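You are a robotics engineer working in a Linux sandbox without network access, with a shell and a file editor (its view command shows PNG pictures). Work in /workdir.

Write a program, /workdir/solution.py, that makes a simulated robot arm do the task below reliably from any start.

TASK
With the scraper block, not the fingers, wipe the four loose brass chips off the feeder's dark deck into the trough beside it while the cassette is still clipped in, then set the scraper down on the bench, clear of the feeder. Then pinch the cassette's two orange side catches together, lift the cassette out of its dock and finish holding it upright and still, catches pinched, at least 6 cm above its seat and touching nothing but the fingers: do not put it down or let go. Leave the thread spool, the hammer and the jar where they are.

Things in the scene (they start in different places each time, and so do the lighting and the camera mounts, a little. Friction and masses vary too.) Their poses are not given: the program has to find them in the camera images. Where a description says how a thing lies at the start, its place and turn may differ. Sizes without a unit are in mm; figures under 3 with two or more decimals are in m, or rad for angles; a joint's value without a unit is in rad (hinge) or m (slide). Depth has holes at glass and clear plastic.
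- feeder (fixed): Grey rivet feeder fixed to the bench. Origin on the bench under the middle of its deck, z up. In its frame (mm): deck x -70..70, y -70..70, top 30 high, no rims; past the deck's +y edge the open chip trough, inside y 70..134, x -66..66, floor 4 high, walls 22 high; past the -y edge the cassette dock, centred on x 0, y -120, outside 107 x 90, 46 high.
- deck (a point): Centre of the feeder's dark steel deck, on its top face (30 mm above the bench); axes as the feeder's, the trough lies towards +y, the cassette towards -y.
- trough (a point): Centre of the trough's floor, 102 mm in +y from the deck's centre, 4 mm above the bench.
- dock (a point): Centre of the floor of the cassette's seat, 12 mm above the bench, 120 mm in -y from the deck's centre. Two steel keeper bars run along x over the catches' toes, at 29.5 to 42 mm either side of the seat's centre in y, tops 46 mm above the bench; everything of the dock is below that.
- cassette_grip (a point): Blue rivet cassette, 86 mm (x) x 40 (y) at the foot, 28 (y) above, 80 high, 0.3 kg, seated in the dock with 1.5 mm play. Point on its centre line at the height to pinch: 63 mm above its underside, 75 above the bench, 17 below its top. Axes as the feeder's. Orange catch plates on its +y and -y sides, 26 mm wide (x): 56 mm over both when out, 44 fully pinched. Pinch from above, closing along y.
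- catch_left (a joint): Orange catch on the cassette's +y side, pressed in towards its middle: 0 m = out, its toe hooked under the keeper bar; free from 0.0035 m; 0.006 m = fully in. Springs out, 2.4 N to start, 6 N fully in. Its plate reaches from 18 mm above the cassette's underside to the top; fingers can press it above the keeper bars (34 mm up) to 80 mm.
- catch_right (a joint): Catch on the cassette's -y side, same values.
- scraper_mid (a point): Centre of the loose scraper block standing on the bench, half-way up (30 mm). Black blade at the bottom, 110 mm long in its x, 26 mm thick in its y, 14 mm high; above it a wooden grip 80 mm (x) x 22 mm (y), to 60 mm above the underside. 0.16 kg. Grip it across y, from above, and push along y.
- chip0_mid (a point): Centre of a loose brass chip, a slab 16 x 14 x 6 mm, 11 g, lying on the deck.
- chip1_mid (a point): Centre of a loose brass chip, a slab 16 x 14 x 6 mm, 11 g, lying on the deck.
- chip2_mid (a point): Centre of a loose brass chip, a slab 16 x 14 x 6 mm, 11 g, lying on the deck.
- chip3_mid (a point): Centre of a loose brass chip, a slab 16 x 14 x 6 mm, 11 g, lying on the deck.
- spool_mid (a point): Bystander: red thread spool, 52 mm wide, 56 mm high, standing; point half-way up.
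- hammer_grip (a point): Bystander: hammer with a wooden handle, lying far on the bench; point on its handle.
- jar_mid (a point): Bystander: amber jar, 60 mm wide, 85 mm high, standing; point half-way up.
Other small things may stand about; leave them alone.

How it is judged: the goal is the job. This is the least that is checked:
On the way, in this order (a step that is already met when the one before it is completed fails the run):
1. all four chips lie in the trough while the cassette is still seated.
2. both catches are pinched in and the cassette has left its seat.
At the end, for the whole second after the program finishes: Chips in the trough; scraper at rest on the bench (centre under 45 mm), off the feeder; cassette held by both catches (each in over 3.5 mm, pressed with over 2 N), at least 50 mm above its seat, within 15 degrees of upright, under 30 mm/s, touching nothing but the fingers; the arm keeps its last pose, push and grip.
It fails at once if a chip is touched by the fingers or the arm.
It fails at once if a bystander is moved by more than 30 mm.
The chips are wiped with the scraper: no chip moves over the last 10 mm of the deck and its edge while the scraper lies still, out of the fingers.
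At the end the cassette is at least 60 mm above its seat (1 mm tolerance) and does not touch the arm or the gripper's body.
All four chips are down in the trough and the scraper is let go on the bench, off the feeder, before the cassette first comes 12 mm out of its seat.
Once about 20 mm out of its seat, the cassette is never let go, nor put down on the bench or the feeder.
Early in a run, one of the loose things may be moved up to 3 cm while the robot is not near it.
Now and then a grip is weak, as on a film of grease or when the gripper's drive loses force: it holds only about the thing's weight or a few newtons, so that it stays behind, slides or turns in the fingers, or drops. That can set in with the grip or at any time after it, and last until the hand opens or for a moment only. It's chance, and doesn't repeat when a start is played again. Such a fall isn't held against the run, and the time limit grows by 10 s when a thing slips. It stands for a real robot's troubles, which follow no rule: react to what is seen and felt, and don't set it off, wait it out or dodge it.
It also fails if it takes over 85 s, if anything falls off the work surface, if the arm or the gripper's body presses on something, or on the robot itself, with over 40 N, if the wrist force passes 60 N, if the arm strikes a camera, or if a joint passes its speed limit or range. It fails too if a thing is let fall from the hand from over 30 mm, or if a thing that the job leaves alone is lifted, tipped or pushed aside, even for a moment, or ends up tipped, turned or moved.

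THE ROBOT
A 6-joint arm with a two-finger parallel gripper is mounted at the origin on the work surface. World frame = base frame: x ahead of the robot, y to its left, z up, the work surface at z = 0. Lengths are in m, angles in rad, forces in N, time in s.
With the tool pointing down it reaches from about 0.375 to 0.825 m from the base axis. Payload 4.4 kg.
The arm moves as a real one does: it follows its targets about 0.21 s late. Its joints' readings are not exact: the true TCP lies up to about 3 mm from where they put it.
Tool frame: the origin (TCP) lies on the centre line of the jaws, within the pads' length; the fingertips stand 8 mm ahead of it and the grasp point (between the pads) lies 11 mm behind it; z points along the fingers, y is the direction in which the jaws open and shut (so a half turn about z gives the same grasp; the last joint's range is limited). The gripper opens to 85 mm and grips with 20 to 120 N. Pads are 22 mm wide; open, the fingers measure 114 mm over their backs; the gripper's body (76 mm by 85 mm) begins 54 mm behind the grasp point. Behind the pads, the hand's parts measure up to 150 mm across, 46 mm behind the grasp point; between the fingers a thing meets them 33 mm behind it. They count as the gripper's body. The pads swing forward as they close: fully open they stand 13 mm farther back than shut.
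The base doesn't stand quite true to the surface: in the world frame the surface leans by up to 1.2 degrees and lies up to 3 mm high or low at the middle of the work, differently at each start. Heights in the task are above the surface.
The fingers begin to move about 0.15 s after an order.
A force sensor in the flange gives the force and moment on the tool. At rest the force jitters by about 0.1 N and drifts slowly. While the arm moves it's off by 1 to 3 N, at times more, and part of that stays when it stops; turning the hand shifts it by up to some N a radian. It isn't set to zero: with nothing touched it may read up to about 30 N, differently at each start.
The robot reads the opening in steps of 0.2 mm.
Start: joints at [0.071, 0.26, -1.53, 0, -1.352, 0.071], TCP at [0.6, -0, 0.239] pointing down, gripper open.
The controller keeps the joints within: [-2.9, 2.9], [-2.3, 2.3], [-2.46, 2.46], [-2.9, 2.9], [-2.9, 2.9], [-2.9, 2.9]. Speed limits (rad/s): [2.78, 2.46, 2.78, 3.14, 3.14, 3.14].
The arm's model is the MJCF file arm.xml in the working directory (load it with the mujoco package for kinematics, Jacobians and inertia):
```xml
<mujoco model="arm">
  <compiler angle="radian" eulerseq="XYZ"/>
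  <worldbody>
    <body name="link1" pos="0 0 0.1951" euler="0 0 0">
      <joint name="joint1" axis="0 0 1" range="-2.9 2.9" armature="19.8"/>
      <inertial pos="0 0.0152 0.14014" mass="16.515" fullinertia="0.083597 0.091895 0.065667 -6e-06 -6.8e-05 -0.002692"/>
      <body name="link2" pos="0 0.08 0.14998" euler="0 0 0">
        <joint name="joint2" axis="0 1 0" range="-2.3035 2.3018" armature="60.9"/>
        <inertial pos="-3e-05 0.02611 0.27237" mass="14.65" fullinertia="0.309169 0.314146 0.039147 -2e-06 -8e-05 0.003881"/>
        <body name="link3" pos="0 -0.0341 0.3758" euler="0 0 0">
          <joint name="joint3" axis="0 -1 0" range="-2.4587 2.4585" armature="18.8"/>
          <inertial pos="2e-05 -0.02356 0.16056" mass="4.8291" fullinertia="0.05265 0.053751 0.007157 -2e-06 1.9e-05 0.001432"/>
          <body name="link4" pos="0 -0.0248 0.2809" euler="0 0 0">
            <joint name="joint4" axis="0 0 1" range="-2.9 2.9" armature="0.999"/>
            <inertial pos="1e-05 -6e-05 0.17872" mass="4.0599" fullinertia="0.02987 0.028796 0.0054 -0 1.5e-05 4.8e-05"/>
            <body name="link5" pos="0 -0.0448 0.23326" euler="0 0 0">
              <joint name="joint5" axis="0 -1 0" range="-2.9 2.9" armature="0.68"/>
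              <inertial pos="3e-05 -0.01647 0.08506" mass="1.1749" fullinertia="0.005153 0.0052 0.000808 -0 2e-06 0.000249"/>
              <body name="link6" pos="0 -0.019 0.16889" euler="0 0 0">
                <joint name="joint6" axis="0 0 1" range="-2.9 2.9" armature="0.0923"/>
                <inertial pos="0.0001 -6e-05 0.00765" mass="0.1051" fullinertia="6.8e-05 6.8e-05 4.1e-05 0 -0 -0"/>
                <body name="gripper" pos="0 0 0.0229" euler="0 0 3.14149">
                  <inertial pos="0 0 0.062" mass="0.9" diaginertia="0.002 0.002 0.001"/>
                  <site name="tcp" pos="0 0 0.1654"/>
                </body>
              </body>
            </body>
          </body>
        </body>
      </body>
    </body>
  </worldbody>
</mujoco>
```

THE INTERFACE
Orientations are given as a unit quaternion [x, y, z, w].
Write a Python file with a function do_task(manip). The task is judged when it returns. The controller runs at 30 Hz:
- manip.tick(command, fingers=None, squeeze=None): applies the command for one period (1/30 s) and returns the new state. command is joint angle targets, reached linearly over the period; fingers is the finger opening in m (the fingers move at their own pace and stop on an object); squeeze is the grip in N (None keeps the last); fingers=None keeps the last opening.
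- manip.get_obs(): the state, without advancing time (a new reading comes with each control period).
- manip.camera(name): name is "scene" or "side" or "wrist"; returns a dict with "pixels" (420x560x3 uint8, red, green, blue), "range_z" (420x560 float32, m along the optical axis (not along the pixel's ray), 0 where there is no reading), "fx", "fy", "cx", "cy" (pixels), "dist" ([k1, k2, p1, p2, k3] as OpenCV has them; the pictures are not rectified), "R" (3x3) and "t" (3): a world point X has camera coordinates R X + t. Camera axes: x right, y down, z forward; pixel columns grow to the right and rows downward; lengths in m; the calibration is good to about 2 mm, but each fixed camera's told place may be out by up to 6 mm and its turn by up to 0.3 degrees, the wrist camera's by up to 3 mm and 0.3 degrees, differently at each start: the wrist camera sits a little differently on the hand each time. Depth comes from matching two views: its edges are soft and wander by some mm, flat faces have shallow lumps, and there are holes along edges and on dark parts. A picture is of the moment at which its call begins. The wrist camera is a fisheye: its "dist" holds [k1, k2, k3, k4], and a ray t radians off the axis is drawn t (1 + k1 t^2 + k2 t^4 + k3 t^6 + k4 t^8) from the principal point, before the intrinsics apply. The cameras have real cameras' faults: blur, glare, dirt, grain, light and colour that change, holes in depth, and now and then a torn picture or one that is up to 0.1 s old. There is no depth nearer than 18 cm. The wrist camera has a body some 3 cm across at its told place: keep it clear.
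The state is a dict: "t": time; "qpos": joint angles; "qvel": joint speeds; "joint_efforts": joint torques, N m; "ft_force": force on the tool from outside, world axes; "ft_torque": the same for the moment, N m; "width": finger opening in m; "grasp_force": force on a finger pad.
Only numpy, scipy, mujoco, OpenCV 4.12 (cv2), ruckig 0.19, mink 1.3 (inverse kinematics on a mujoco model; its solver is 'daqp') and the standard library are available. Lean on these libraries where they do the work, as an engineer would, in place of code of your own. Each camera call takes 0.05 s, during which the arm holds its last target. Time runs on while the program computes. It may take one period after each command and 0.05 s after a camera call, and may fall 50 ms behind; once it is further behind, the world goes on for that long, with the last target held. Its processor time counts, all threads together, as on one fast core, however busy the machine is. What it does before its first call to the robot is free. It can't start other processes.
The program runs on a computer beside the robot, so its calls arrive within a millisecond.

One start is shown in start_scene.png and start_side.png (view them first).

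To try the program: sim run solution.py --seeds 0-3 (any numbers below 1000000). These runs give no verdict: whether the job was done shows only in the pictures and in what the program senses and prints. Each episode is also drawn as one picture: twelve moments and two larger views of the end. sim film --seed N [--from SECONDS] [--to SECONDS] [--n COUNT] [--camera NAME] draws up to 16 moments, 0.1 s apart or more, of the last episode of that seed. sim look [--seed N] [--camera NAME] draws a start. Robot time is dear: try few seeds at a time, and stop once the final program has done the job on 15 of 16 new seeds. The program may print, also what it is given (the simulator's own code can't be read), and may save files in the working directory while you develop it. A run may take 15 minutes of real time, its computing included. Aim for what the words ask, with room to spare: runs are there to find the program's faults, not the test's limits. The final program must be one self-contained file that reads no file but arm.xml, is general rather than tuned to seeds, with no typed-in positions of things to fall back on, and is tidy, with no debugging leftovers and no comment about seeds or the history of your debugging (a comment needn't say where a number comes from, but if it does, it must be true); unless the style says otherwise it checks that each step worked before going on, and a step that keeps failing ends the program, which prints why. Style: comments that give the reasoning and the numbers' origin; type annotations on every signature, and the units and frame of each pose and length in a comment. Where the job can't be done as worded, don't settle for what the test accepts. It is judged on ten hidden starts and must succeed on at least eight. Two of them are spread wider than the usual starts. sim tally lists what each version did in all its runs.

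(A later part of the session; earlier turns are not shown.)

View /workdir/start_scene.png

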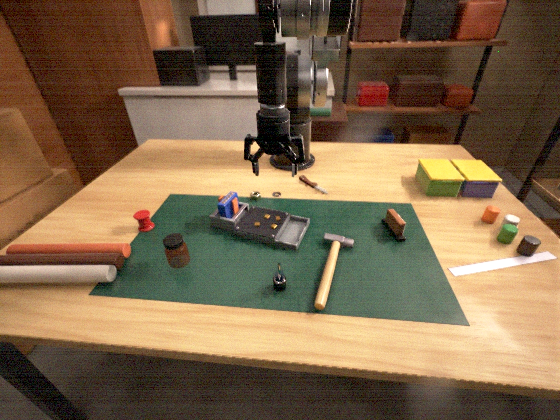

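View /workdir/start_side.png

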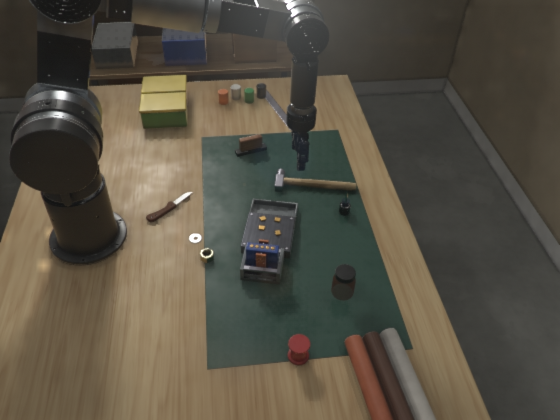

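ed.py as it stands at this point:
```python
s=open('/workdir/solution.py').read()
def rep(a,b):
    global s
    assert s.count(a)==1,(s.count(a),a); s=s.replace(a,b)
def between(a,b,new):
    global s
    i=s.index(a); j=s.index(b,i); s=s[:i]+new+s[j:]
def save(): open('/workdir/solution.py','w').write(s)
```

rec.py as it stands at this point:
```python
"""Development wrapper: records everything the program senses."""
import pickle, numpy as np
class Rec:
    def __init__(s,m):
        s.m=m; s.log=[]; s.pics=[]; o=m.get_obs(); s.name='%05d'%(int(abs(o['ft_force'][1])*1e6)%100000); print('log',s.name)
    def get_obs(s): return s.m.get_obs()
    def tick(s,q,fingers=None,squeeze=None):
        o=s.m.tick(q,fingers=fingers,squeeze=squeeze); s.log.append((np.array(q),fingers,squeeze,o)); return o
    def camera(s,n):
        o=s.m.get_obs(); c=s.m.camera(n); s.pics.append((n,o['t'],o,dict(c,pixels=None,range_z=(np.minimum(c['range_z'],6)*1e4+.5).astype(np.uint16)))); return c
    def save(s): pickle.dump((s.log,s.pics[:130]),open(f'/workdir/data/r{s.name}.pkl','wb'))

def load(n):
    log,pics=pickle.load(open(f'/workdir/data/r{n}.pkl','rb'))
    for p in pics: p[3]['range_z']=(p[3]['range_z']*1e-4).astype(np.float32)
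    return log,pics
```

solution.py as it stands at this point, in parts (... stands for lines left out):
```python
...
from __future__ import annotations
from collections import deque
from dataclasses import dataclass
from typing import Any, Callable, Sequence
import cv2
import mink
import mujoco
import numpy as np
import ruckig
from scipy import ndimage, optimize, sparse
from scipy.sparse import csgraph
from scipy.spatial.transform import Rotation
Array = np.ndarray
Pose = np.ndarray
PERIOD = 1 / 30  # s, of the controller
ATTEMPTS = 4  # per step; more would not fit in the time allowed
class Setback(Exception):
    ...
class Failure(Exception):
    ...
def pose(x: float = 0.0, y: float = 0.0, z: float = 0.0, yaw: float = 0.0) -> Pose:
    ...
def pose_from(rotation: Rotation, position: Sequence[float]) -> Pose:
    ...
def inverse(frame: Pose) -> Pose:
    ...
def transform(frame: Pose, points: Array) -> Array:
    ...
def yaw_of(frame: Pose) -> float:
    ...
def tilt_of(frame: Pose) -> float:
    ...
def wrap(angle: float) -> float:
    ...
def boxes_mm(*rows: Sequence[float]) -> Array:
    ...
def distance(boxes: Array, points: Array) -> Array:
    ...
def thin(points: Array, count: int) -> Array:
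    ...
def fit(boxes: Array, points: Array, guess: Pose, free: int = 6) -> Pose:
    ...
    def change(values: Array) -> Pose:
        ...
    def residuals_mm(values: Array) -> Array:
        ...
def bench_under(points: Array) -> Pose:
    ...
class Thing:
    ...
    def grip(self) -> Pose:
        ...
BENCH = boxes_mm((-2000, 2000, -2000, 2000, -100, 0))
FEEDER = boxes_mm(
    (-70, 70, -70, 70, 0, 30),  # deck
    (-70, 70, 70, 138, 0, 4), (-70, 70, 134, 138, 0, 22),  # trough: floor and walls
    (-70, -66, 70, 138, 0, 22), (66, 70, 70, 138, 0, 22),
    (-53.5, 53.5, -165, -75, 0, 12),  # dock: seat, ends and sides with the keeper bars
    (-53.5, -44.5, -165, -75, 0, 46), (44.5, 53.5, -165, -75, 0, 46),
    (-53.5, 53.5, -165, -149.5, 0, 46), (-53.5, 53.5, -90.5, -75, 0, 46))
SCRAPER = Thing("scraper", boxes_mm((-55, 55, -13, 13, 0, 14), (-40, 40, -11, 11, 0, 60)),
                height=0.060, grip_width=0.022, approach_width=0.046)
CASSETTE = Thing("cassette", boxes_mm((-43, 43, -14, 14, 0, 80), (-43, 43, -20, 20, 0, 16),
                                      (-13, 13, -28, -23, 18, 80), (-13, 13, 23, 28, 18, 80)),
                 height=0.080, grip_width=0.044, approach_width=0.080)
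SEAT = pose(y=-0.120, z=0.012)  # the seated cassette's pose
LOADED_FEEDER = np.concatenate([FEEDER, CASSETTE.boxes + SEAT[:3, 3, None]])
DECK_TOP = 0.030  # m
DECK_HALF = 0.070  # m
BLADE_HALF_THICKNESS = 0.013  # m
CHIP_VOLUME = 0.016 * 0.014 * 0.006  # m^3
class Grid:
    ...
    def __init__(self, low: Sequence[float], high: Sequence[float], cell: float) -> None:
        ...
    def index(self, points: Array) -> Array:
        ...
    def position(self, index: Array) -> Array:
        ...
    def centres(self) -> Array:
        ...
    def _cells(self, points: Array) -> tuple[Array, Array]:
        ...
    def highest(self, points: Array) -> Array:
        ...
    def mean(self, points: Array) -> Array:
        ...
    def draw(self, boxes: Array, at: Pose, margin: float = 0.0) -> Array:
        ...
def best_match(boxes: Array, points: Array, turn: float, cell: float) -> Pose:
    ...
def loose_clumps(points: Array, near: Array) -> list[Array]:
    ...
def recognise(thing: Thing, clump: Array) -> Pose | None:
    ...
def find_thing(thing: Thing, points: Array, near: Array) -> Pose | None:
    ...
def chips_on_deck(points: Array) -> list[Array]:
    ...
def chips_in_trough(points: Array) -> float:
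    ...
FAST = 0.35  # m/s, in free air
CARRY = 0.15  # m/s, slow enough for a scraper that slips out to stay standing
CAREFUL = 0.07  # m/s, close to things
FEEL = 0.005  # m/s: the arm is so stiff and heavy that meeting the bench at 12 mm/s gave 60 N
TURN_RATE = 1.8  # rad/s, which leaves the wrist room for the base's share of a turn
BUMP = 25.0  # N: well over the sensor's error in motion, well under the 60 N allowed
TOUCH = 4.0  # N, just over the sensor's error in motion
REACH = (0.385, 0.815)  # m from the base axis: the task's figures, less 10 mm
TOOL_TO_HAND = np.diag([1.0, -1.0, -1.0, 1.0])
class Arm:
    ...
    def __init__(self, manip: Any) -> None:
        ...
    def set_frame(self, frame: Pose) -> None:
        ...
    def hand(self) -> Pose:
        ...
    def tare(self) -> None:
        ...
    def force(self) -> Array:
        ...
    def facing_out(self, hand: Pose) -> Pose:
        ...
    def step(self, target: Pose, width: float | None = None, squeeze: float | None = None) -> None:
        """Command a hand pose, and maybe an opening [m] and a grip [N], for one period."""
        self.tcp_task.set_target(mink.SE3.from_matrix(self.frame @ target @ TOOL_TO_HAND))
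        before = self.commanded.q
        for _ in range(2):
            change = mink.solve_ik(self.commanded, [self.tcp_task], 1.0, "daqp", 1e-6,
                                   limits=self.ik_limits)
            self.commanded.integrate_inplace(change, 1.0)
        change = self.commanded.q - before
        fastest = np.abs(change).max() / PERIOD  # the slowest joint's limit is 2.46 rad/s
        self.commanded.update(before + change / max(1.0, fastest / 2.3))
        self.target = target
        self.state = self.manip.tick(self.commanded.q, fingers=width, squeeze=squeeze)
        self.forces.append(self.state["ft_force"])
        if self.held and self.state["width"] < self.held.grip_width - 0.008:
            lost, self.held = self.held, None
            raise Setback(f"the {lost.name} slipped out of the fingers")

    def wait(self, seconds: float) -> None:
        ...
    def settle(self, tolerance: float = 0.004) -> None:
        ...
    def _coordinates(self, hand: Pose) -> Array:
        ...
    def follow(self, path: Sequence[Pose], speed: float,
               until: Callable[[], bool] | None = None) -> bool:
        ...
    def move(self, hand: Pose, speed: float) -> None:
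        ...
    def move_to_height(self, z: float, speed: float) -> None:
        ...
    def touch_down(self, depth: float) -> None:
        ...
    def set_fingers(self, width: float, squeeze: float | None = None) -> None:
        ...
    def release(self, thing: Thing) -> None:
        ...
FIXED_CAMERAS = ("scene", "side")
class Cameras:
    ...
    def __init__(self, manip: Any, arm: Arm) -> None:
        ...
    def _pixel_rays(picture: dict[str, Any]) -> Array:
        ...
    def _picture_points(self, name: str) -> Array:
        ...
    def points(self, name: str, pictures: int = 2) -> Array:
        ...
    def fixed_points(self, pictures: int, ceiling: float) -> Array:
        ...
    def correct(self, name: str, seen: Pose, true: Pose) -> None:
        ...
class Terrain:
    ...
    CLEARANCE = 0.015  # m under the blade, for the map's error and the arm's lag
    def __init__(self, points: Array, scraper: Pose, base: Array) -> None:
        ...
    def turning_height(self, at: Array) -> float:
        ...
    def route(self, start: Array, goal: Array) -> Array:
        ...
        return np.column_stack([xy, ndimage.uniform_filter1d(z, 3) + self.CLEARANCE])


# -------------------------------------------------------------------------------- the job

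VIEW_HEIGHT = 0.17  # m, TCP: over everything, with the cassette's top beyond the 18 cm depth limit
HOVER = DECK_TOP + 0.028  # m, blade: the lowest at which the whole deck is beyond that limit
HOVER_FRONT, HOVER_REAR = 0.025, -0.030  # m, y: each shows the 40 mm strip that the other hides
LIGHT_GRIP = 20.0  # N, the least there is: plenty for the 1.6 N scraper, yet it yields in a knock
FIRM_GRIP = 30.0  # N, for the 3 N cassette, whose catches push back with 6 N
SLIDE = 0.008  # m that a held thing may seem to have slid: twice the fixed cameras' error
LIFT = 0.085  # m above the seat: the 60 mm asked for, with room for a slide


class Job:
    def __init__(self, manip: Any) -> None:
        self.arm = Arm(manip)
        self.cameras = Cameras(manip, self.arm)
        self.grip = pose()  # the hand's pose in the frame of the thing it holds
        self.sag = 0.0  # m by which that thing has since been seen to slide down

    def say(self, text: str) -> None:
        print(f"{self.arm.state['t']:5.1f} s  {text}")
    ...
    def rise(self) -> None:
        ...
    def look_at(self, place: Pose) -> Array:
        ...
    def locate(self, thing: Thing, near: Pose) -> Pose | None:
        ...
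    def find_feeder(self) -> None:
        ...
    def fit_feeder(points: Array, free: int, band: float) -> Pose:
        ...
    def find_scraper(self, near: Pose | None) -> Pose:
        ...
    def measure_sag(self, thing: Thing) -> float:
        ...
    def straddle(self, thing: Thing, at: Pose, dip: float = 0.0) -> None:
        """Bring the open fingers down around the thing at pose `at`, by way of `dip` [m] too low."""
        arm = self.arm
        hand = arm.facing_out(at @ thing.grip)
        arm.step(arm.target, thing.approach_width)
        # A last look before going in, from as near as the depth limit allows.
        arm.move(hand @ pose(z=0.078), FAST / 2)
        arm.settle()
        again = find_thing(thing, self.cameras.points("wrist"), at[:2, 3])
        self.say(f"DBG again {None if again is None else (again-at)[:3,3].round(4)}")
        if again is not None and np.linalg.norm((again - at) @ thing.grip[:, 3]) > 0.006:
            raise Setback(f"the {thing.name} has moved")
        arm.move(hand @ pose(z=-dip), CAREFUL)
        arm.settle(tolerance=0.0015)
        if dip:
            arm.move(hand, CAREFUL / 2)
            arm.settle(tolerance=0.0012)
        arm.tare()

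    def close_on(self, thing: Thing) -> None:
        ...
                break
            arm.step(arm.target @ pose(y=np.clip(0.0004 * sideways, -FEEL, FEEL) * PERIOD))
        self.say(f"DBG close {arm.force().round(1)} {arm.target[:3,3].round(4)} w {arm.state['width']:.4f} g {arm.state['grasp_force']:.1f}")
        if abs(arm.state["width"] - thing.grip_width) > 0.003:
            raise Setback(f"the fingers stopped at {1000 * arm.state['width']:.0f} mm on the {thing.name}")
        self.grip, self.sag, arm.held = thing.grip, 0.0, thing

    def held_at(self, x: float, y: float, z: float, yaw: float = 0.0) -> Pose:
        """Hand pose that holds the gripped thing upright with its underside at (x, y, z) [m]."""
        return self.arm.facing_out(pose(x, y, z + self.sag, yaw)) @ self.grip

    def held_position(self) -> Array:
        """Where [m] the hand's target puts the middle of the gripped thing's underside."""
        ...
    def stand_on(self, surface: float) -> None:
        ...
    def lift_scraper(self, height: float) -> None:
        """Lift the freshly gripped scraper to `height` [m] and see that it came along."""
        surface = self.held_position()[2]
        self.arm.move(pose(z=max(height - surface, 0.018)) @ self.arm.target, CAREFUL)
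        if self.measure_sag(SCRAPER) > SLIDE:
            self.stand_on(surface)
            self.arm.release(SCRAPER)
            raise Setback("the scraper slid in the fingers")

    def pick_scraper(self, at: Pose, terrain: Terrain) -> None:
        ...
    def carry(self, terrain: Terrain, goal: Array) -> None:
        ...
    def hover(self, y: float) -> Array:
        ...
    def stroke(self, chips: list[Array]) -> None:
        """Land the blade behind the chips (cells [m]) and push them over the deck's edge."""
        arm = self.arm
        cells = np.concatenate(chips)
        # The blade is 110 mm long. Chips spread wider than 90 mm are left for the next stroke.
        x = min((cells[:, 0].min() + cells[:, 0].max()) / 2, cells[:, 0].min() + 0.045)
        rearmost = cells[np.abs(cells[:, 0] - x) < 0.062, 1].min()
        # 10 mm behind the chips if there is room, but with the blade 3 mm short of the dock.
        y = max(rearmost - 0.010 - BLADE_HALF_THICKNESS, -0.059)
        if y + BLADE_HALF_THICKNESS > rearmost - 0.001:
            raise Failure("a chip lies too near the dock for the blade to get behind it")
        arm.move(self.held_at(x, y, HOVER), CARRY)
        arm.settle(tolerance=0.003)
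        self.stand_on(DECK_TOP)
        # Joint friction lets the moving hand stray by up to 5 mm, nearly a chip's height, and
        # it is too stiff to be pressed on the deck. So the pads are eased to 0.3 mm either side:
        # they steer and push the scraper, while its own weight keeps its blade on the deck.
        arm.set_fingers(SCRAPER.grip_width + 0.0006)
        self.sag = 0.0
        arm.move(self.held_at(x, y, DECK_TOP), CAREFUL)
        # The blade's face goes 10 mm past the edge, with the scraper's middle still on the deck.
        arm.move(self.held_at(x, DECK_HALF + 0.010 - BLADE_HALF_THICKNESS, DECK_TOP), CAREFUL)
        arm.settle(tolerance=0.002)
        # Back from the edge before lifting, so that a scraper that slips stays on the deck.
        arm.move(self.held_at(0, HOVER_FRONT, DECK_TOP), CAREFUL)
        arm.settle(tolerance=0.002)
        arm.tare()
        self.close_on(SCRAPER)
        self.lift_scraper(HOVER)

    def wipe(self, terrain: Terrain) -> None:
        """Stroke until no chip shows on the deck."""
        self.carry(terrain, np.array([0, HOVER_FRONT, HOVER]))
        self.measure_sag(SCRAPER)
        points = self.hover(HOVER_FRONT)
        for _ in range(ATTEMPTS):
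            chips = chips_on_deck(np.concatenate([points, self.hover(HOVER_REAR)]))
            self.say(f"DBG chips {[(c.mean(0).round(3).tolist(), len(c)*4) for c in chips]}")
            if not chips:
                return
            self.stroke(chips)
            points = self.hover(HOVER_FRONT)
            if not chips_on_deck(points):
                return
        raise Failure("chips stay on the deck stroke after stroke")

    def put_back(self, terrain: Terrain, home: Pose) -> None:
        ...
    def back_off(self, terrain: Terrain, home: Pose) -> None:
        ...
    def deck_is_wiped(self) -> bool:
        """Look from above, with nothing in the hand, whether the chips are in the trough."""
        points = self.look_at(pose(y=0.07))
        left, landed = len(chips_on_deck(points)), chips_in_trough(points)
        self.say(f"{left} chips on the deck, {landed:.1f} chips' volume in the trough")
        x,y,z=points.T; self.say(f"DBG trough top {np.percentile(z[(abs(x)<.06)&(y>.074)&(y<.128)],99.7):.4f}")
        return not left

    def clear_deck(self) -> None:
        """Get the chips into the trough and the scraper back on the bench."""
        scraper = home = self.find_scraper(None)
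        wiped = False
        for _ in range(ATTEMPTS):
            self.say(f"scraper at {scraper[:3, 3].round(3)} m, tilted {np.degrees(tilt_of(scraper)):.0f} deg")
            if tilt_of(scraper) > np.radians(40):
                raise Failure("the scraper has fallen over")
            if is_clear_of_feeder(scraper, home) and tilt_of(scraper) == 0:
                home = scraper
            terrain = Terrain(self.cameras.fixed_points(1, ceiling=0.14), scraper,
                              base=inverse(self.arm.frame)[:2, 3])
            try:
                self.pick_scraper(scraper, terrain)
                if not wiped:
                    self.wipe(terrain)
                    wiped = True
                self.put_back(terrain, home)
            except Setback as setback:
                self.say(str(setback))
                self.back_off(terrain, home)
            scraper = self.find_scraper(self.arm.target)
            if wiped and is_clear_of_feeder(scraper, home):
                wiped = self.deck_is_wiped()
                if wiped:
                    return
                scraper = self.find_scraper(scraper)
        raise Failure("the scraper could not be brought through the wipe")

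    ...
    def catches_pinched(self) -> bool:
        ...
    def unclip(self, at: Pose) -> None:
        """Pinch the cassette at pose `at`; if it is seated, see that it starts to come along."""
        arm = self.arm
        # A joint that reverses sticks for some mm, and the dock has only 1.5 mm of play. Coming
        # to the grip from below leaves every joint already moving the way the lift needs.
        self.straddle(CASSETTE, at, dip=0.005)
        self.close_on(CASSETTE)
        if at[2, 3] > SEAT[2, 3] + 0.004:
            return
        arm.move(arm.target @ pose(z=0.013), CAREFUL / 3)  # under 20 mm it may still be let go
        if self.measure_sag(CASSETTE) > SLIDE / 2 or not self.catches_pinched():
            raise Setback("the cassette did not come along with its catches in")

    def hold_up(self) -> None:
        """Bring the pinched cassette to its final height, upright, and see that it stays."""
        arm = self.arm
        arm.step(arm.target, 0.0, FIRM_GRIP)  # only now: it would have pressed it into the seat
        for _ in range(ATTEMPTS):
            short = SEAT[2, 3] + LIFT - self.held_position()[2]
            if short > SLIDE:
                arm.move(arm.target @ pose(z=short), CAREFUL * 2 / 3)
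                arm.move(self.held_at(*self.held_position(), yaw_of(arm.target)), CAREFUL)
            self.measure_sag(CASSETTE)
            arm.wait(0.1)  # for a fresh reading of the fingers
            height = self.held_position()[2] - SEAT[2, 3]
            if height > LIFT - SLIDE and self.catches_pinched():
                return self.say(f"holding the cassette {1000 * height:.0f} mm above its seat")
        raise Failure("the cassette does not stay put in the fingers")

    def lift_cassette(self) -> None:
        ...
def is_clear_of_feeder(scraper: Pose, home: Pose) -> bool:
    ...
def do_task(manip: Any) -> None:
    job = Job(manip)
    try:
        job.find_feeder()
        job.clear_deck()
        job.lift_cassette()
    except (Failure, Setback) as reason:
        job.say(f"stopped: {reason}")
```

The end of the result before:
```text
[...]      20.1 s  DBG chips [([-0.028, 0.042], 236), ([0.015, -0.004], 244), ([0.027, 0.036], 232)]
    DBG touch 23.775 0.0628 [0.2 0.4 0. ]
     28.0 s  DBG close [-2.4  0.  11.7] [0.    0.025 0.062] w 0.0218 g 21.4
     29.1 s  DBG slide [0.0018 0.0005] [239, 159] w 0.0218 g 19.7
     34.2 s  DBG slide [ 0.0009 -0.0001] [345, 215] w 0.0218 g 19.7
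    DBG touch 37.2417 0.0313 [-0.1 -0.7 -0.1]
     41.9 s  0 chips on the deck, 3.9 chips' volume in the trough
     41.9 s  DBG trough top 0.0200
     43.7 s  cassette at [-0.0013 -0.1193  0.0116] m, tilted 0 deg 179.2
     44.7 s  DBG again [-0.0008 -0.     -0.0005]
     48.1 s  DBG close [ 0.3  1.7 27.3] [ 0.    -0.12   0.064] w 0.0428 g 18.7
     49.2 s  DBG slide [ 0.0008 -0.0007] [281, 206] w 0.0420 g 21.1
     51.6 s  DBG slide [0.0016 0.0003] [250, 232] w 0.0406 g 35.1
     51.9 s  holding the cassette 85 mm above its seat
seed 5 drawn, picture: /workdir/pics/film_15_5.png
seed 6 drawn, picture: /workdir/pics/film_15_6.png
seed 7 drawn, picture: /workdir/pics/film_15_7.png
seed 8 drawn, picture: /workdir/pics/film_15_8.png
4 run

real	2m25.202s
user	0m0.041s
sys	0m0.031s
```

```bash
cd /workdir; python - <<'E'
from ed import *
rep("HOVER_FRONT, HOVER_REAR = 0.025, -0.030  # m, y: each shows the 40 mm strip that the other hides","HOVER_FRONT, HOVER_REAR = 0.045, -0.040  # m, y: each shows the 75 mm strip the other hides")
rep("thing.grip[:, 3]) > 0.006","thing.grip[:, 3]) > 0.008")
rep("self.held.grip_width - 0.008","self.held.grip_width - 0.010")
rep('''slide down

''','''slide down
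        self.chips: list[Array] = []  # cells [m] of the chips seen on the deck with an empty hand

''')
rep('''        job.find_feeder()
''','''        job.find_feeder()
''')
rep('''        scraper = home = self.find_scraper(None)
''','''        self.chips = chips_on_deck(self.cameras.points("wrist"))
        scraper = home = self.find_scraper(None)
''')
rep('''            chips = chips_on_deck(np.concatenate([points, self.hover(HOVER_REAR)]))
''','''            # Chips may have moved since the empty hand saw them, and some may be hidden now.
            chips = self.chips + chips_on_deck(np.concatenate([points, self.hover(HOVER_REAR)]))
''')
rep('''        arm.settle(tolerance=0.002)
        # Back from''','''        arm.settle(tolerance=0.002)
        self.chips = []
        # Back from''')
rep('''        left, landed = len(chips_on_deck(points)), chips_in_trough(points)
''','''        self.chips = chips_on_deck(points)
        left, landed = len(self.chips), chips_in_trough(points)
''')
rep("if self.measure_sag(SCRAPER) > SLIDE:","if self.measure_sag(SCRAPER) > SLIDE or self.grip_is_weak():")
rep('raise Setback("the scraper slid in the fingers")','raise Setback("the grip on the scraper did not hold")')
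rep('''    def held_at(''','''    def grip_is_weak(self) -> bool:
        return self.arm.state["grasp_force"] < LIGHT_GRIP / 2

    def held_at(''')
rep('''        if self.measure_sag(CASSETTE) > SLIDE / 2 or not self.catches_pinched():
''','''        stayed = self.measure_sag(CASSETTE) > 0.013 / 2
        if stayed or self.grip_is_weak() or not self.catches_pinched():
''')
rep('''            self.measure_sag(CASSETTE)
            arm.wait(0.1)  # for a fresh reading of the fingers
''','''            if self.measure_sag(CASSETTE):
                arm.step(arm.target, 0.0, 2 * FIRM_GRIP)  # it has slid: hold it harder
            arm.wait(0.1)  # for a fresh reading of the fingers
''')
save()
E
cat > inj.py <<'E'
"""Development only: slackens the fingers at a chosen moment to exercise the recovery paths."""
import sys; sys.path.insert(0,'/workdir')
import solution as S, traceback, numpy as np
from rec import Rec
def run(m,events):
    m=Rec(m); job=[]; init=S.Job.__init__
    def i2(s,x): init(s,x); job.append(s)
    S.Job.__init__=i2
    tick=m.tick; st=dict(left=0,f=None); events=list(events)
    def t2(q,fingers=None,squeeze=None):
        if fingers is not None: st['f']=fingers
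        j=job[0]
        if not st['left'] and events and j.arm.held and events[0][0](j,j.arm.hand()[:3,3]):
            _,st['left'],st['w']=events.pop(0); print('INJECT',round(j.arm.state['t'],1),j.arm.hand()[:3,3].round(3))
        if st['left']:
            st['left']-=1; fingers=st['w'] if st['left'] else st['f']
        return tick(q,fingers=fingers,squeeze=squeeze)
    m.tick=t2
    try: S.do_task(m)
    except Exception: print(traceback.format_exc())
    finally: m.save()
E
cat > injA.py <<'E'
import sys; sys.path.insert(0,'/workdir')
from inj import *
def do_task(m): run(m,[(lambda j,p: j.arm.held is S.SCRAPER and abs(p[0])<.095 and -.07<p[1]<.125,25,.0226),(lambda j,p: j.arm.held is S.CASSETTE and p[2]>.064+.06,25,.058)])
E
time sim run injA.py --seeds 9-11 | grep -v route
```

```text
seed 9: ran (65.3 s, 1.27 s of it while the program computed)
  peaks (forces smoothed over 0.04 s; joint_speed as a share of its limit): {'wrist_N': 23.86, 'joint_speed': 0.66}
  printed:
    log 62361
      5.5 s  feeder at [ 0.497 -0.071  0.002] m, turned 9 deg
      9.1 s  scraper at [ 0.019 -0.326 -0.001] m, tilted 0 deg
     10.4 s  DBG again [ 0.0003 -0.0041 -0.0002]
     12.7 s  DBG close [ 0.6 -0.1  7. ] [ 0.0195 -0.3256  0.0305] w 0.0218 g 21.5
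     14.0 s  DBG slide [0.0003 0.0016] [284, 239] w 0.0218 g 20.1
    INJECT 18.5 [-0.094  0.006  0.076]
     19.5 s  DBG slide [0.0218] [0, 149] w 0.0166 g 0.0
     19.7 s  the scraper slipped out of the fingers
     20.9 s  scraper at [-0.052  0.041  0.032] m, tilted 6 deg
     22.6 s  DBG again [-0.0006  0.0031 -0.0005]
     25.0 s  DBG close [-0.1  0.4  1.6] [-0.0549  0.041   0.0637] w 0.0218 g 24.6
     26.0 s  DBG slide [ 0.0019 -0.0018] [265, 154] w 0.0218 g 24.1
     27.7 s  DBG slide [ 0.0019 -0.0002] [213, 135] w 0.0218 g 24.1
     29.4 s  DBG chips [([-0.029, -0.001], 220), ([-0.024, 0.043], 212), ([0.015, 0.004], 232), ([0.019, 0.044], 252), ([-0.03, -0.0], 248), ([-0.008, 0.05], 228), ([0.014, 0.005], 224), ([0.018, 0.045], 228)]
    DBG touch 33.15 0.063 [ 0.5 -1.2 -0.6]
     37.1 s  DBG close [ 0.  -0.2 -1.6] [0.    0.045 0.062] w 0.0218 g 20.1
     38.2 s  DBG slide [ 0.0006 -0.0005] [232, 195] w 0.0218 g 20.1
     43.6 s  DBG slide [-0.0006 -0.0023] [317, 284] w 0.0218 g 20.1
    DBG touch 48.3167 0.0316 [0.5 0.1 0.2]
     52.9 s  0 chips on the deck, 4.3 chips' volume in the trough
     52.9 s  DBG trough top 0.0151
     54.8 s  cassette at [-0.0002 -0.119   0.0116] m, tilted 0 deg 178.8
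     55.8 s  DBG again [ 0.0002  0.0023 -0.0004]
     60.3 s  DBG close [-2.2  2.7 12.2] [-0.     -0.1185  0.064 ] w 0.0424 g 18.9
     61.4 s  DBG slide [ 0.0008 -0.0005] [291, 223] w 0.0420 g 20.9
    INJECT 63.0 [-0.    -0.119  0.125]
     63.8 s  DBG slide [] [0, 0] w 0.0580 g 0.0
     63.8 s  the cassette is not to be seen in the fingers
     63.8 s  stopped: the cassette is not to be seen in the fingers
seed 10: ran (48.72 s, 1.18 s of it while the program computed)
  peaks (forces smoothed over 0.04 s; joint_speed as a share of its limit): {'wrist_N': 28.92, 'joint_speed': 0.67}
  printed:
    log 48892
      5.0 s  feeder at [ 0.532  0.014 -0.   ] m, turned -12 deg
      8.6 s  scraper at [-0.023  0.257  0.001] m, tilted 0 deg
     10.0 s  DBG again [ 0.0006 -0.0028  0.    ]
     12.3 s  DBG close [0.6 0.4 6.9] [-0.0235  0.2566  0.0327] w 0.0220 g 22.4
     13.4 s  DBG slide [0.0014 0.0033] [309, 106] w 0.0220 g 21.7
    INJECT 15.4 [-0.005  0.125  0.073]
     16.6 s  DBG slide [0.0009 0.0038] [356, 120] w 0.0220 g 22.4
     18.2 s  DBG chips [([-0.028, 0.044], 220), ([-0.023, 0.007], 216), ([0.019, 0.045], 232), ([0.024, 0.004], 236), ([-0.03, 0.044], 236), ([-0.025, 0.007], 260), ([0.016, 0.046], 244), ([0.022, 0.004], 228)]
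    DBG touch 21.9167 0.0636 [ 0.2 -0.4 -0.1]
     25.9 s  DBG close [-0.5  1.6  7.4] [-0.     0.045  0.062] w 0.0218 g 21.2
     26.9 s  DBG slide [0.0014 0.002 ] [342, 98] w 0.0218 g 20.0
     30.6 s  DBG slide [0.0022 0.0048] [294, 105] w 0.0218 g 20.0
    DBG touch 33.6167 0.034 [-1.3  0.   0.3]
     37.5 s  0 chips on the deck, 3.5 chips' volume in the trough
     37.5 s  DBG trough top 0.0201
     39.3 s  cassette at [-0.0015 -0.1207  0.0118] m, tilted 0 deg -179.8
     40.3 s  DBG again [-0.0012 -0.0015 -0.0002]
     43.8 s  DBG close [-2.9  0.3 28.9] [-0.    -0.12   0.064] w 0.0428 g 18.8
     44.9 s  DBG slide [-0.0004 -0.0022] [431, 155] w 0.0422 g 21.1
    INJECT 46.5 [ 0.    -0.12   0.125]
     47.2 s  DBG slide [] [0, 0] w 0.0580 g 0.0
     47.2 s  the cassette is not to be seen in the fingers
     47.2 s  stopped: the cassette is not to be seen in the fingers
seed 11: ran (49.8 s, 1.17 s of it while the program computed)
  peaks (forces smoothed over 0.04 s; joint_speed as a share of its limit): {'wrist_N': 28.71, 'joint_speed': 0.69}
  printed:
    log 04186
      5.3 s  feeder at [ 0.48   0.068 -0.005] m, turned -17 deg
      8.8 s  scraper at [-0.145  0.222  0.001] m, tilted 0 deg
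     10.2 s  DBG again [ 0.0012 -0.0027  0.    ]
     12.6 s  DBG close [0.2 0.2 7.3] [-0.1452  0.2215  0.033 ] w 0.0224 g 21.5
     13.7 s  DBG slide [0.0033 0.0008] [238, 96] w 0.0224 g 21.2
    INJECT 16.2 [-0.017  0.124  0.072]
     17.1 s  DBG slide [0.002 0.013] [312, 75] w 0.0226 g 11.4
     18.8 s  DBG chips [([-0.019, 0.041], 232), ([-0.015, 0.002], 224), ([0.025, -0.003], 248), ([0.031, 0.036], 244), ([-0.022, 0.041], 252), ([-0.017, 0.002], 228), ([0.023, -0.003], 220), ([0.027, 0.037], 244)]
    DBG touch 22.6333 0.0628 [ 0.2 -0.  -0.7]
     26.9 s  DBG close [-0.   1.1  7.8] [0.    0.045 0.062] w 0.0218 g 21.0
     27.9 s  DBG slide [0.0021 0.0187] [310, 73] w 0.0218 g 19.7
     31.7 s  DBG slide [0.0042 0.0027] [233, 116] w 0.0218 g 19.7
    DBG touch 34.7333 0.0342 [-0.7 -0.5  2.6]
     38.6 s  0 chips on the deck, 4.9 chips' volume in the trough
     38.6 s  DBG trough top 0.0205
     40.3 s  cassette at [-0.0011 -0.1218  0.0118] m, tilted 0 deg -179.5
     41.4 s  DBG again [-0.0009  0.0019 -0.0003]
     44.7 s  DBG close [ 1.2 -2.9 28.1] [ 0.    -0.12   0.064] w 0.0430 g 18.0
     45.9 s  DBG slide [0.0018 0.0105] [367, 72] w 0.0420 g 21.4
    INJECT 47.5 [ 0.    -0.121  0.125]
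     48.3 s  DBG slide [] [0, 0] w 0.0580 g 0.0
     48.3 s  the cassette is not to be seen in the fingers
     48.3 s  stopped: the cassette is not to be seen in the fingers
seed 9 drawn, picture: /workdir/pics/film_18_9.png
seed 10 drawn, picture: /workdir/pics/film_18_10.png
seed 11 drawn, picture: /workdir/pics/film_18_11.png
3 run

real	1m59.949s
user	0m0.036s
sys	0m0.012s
```

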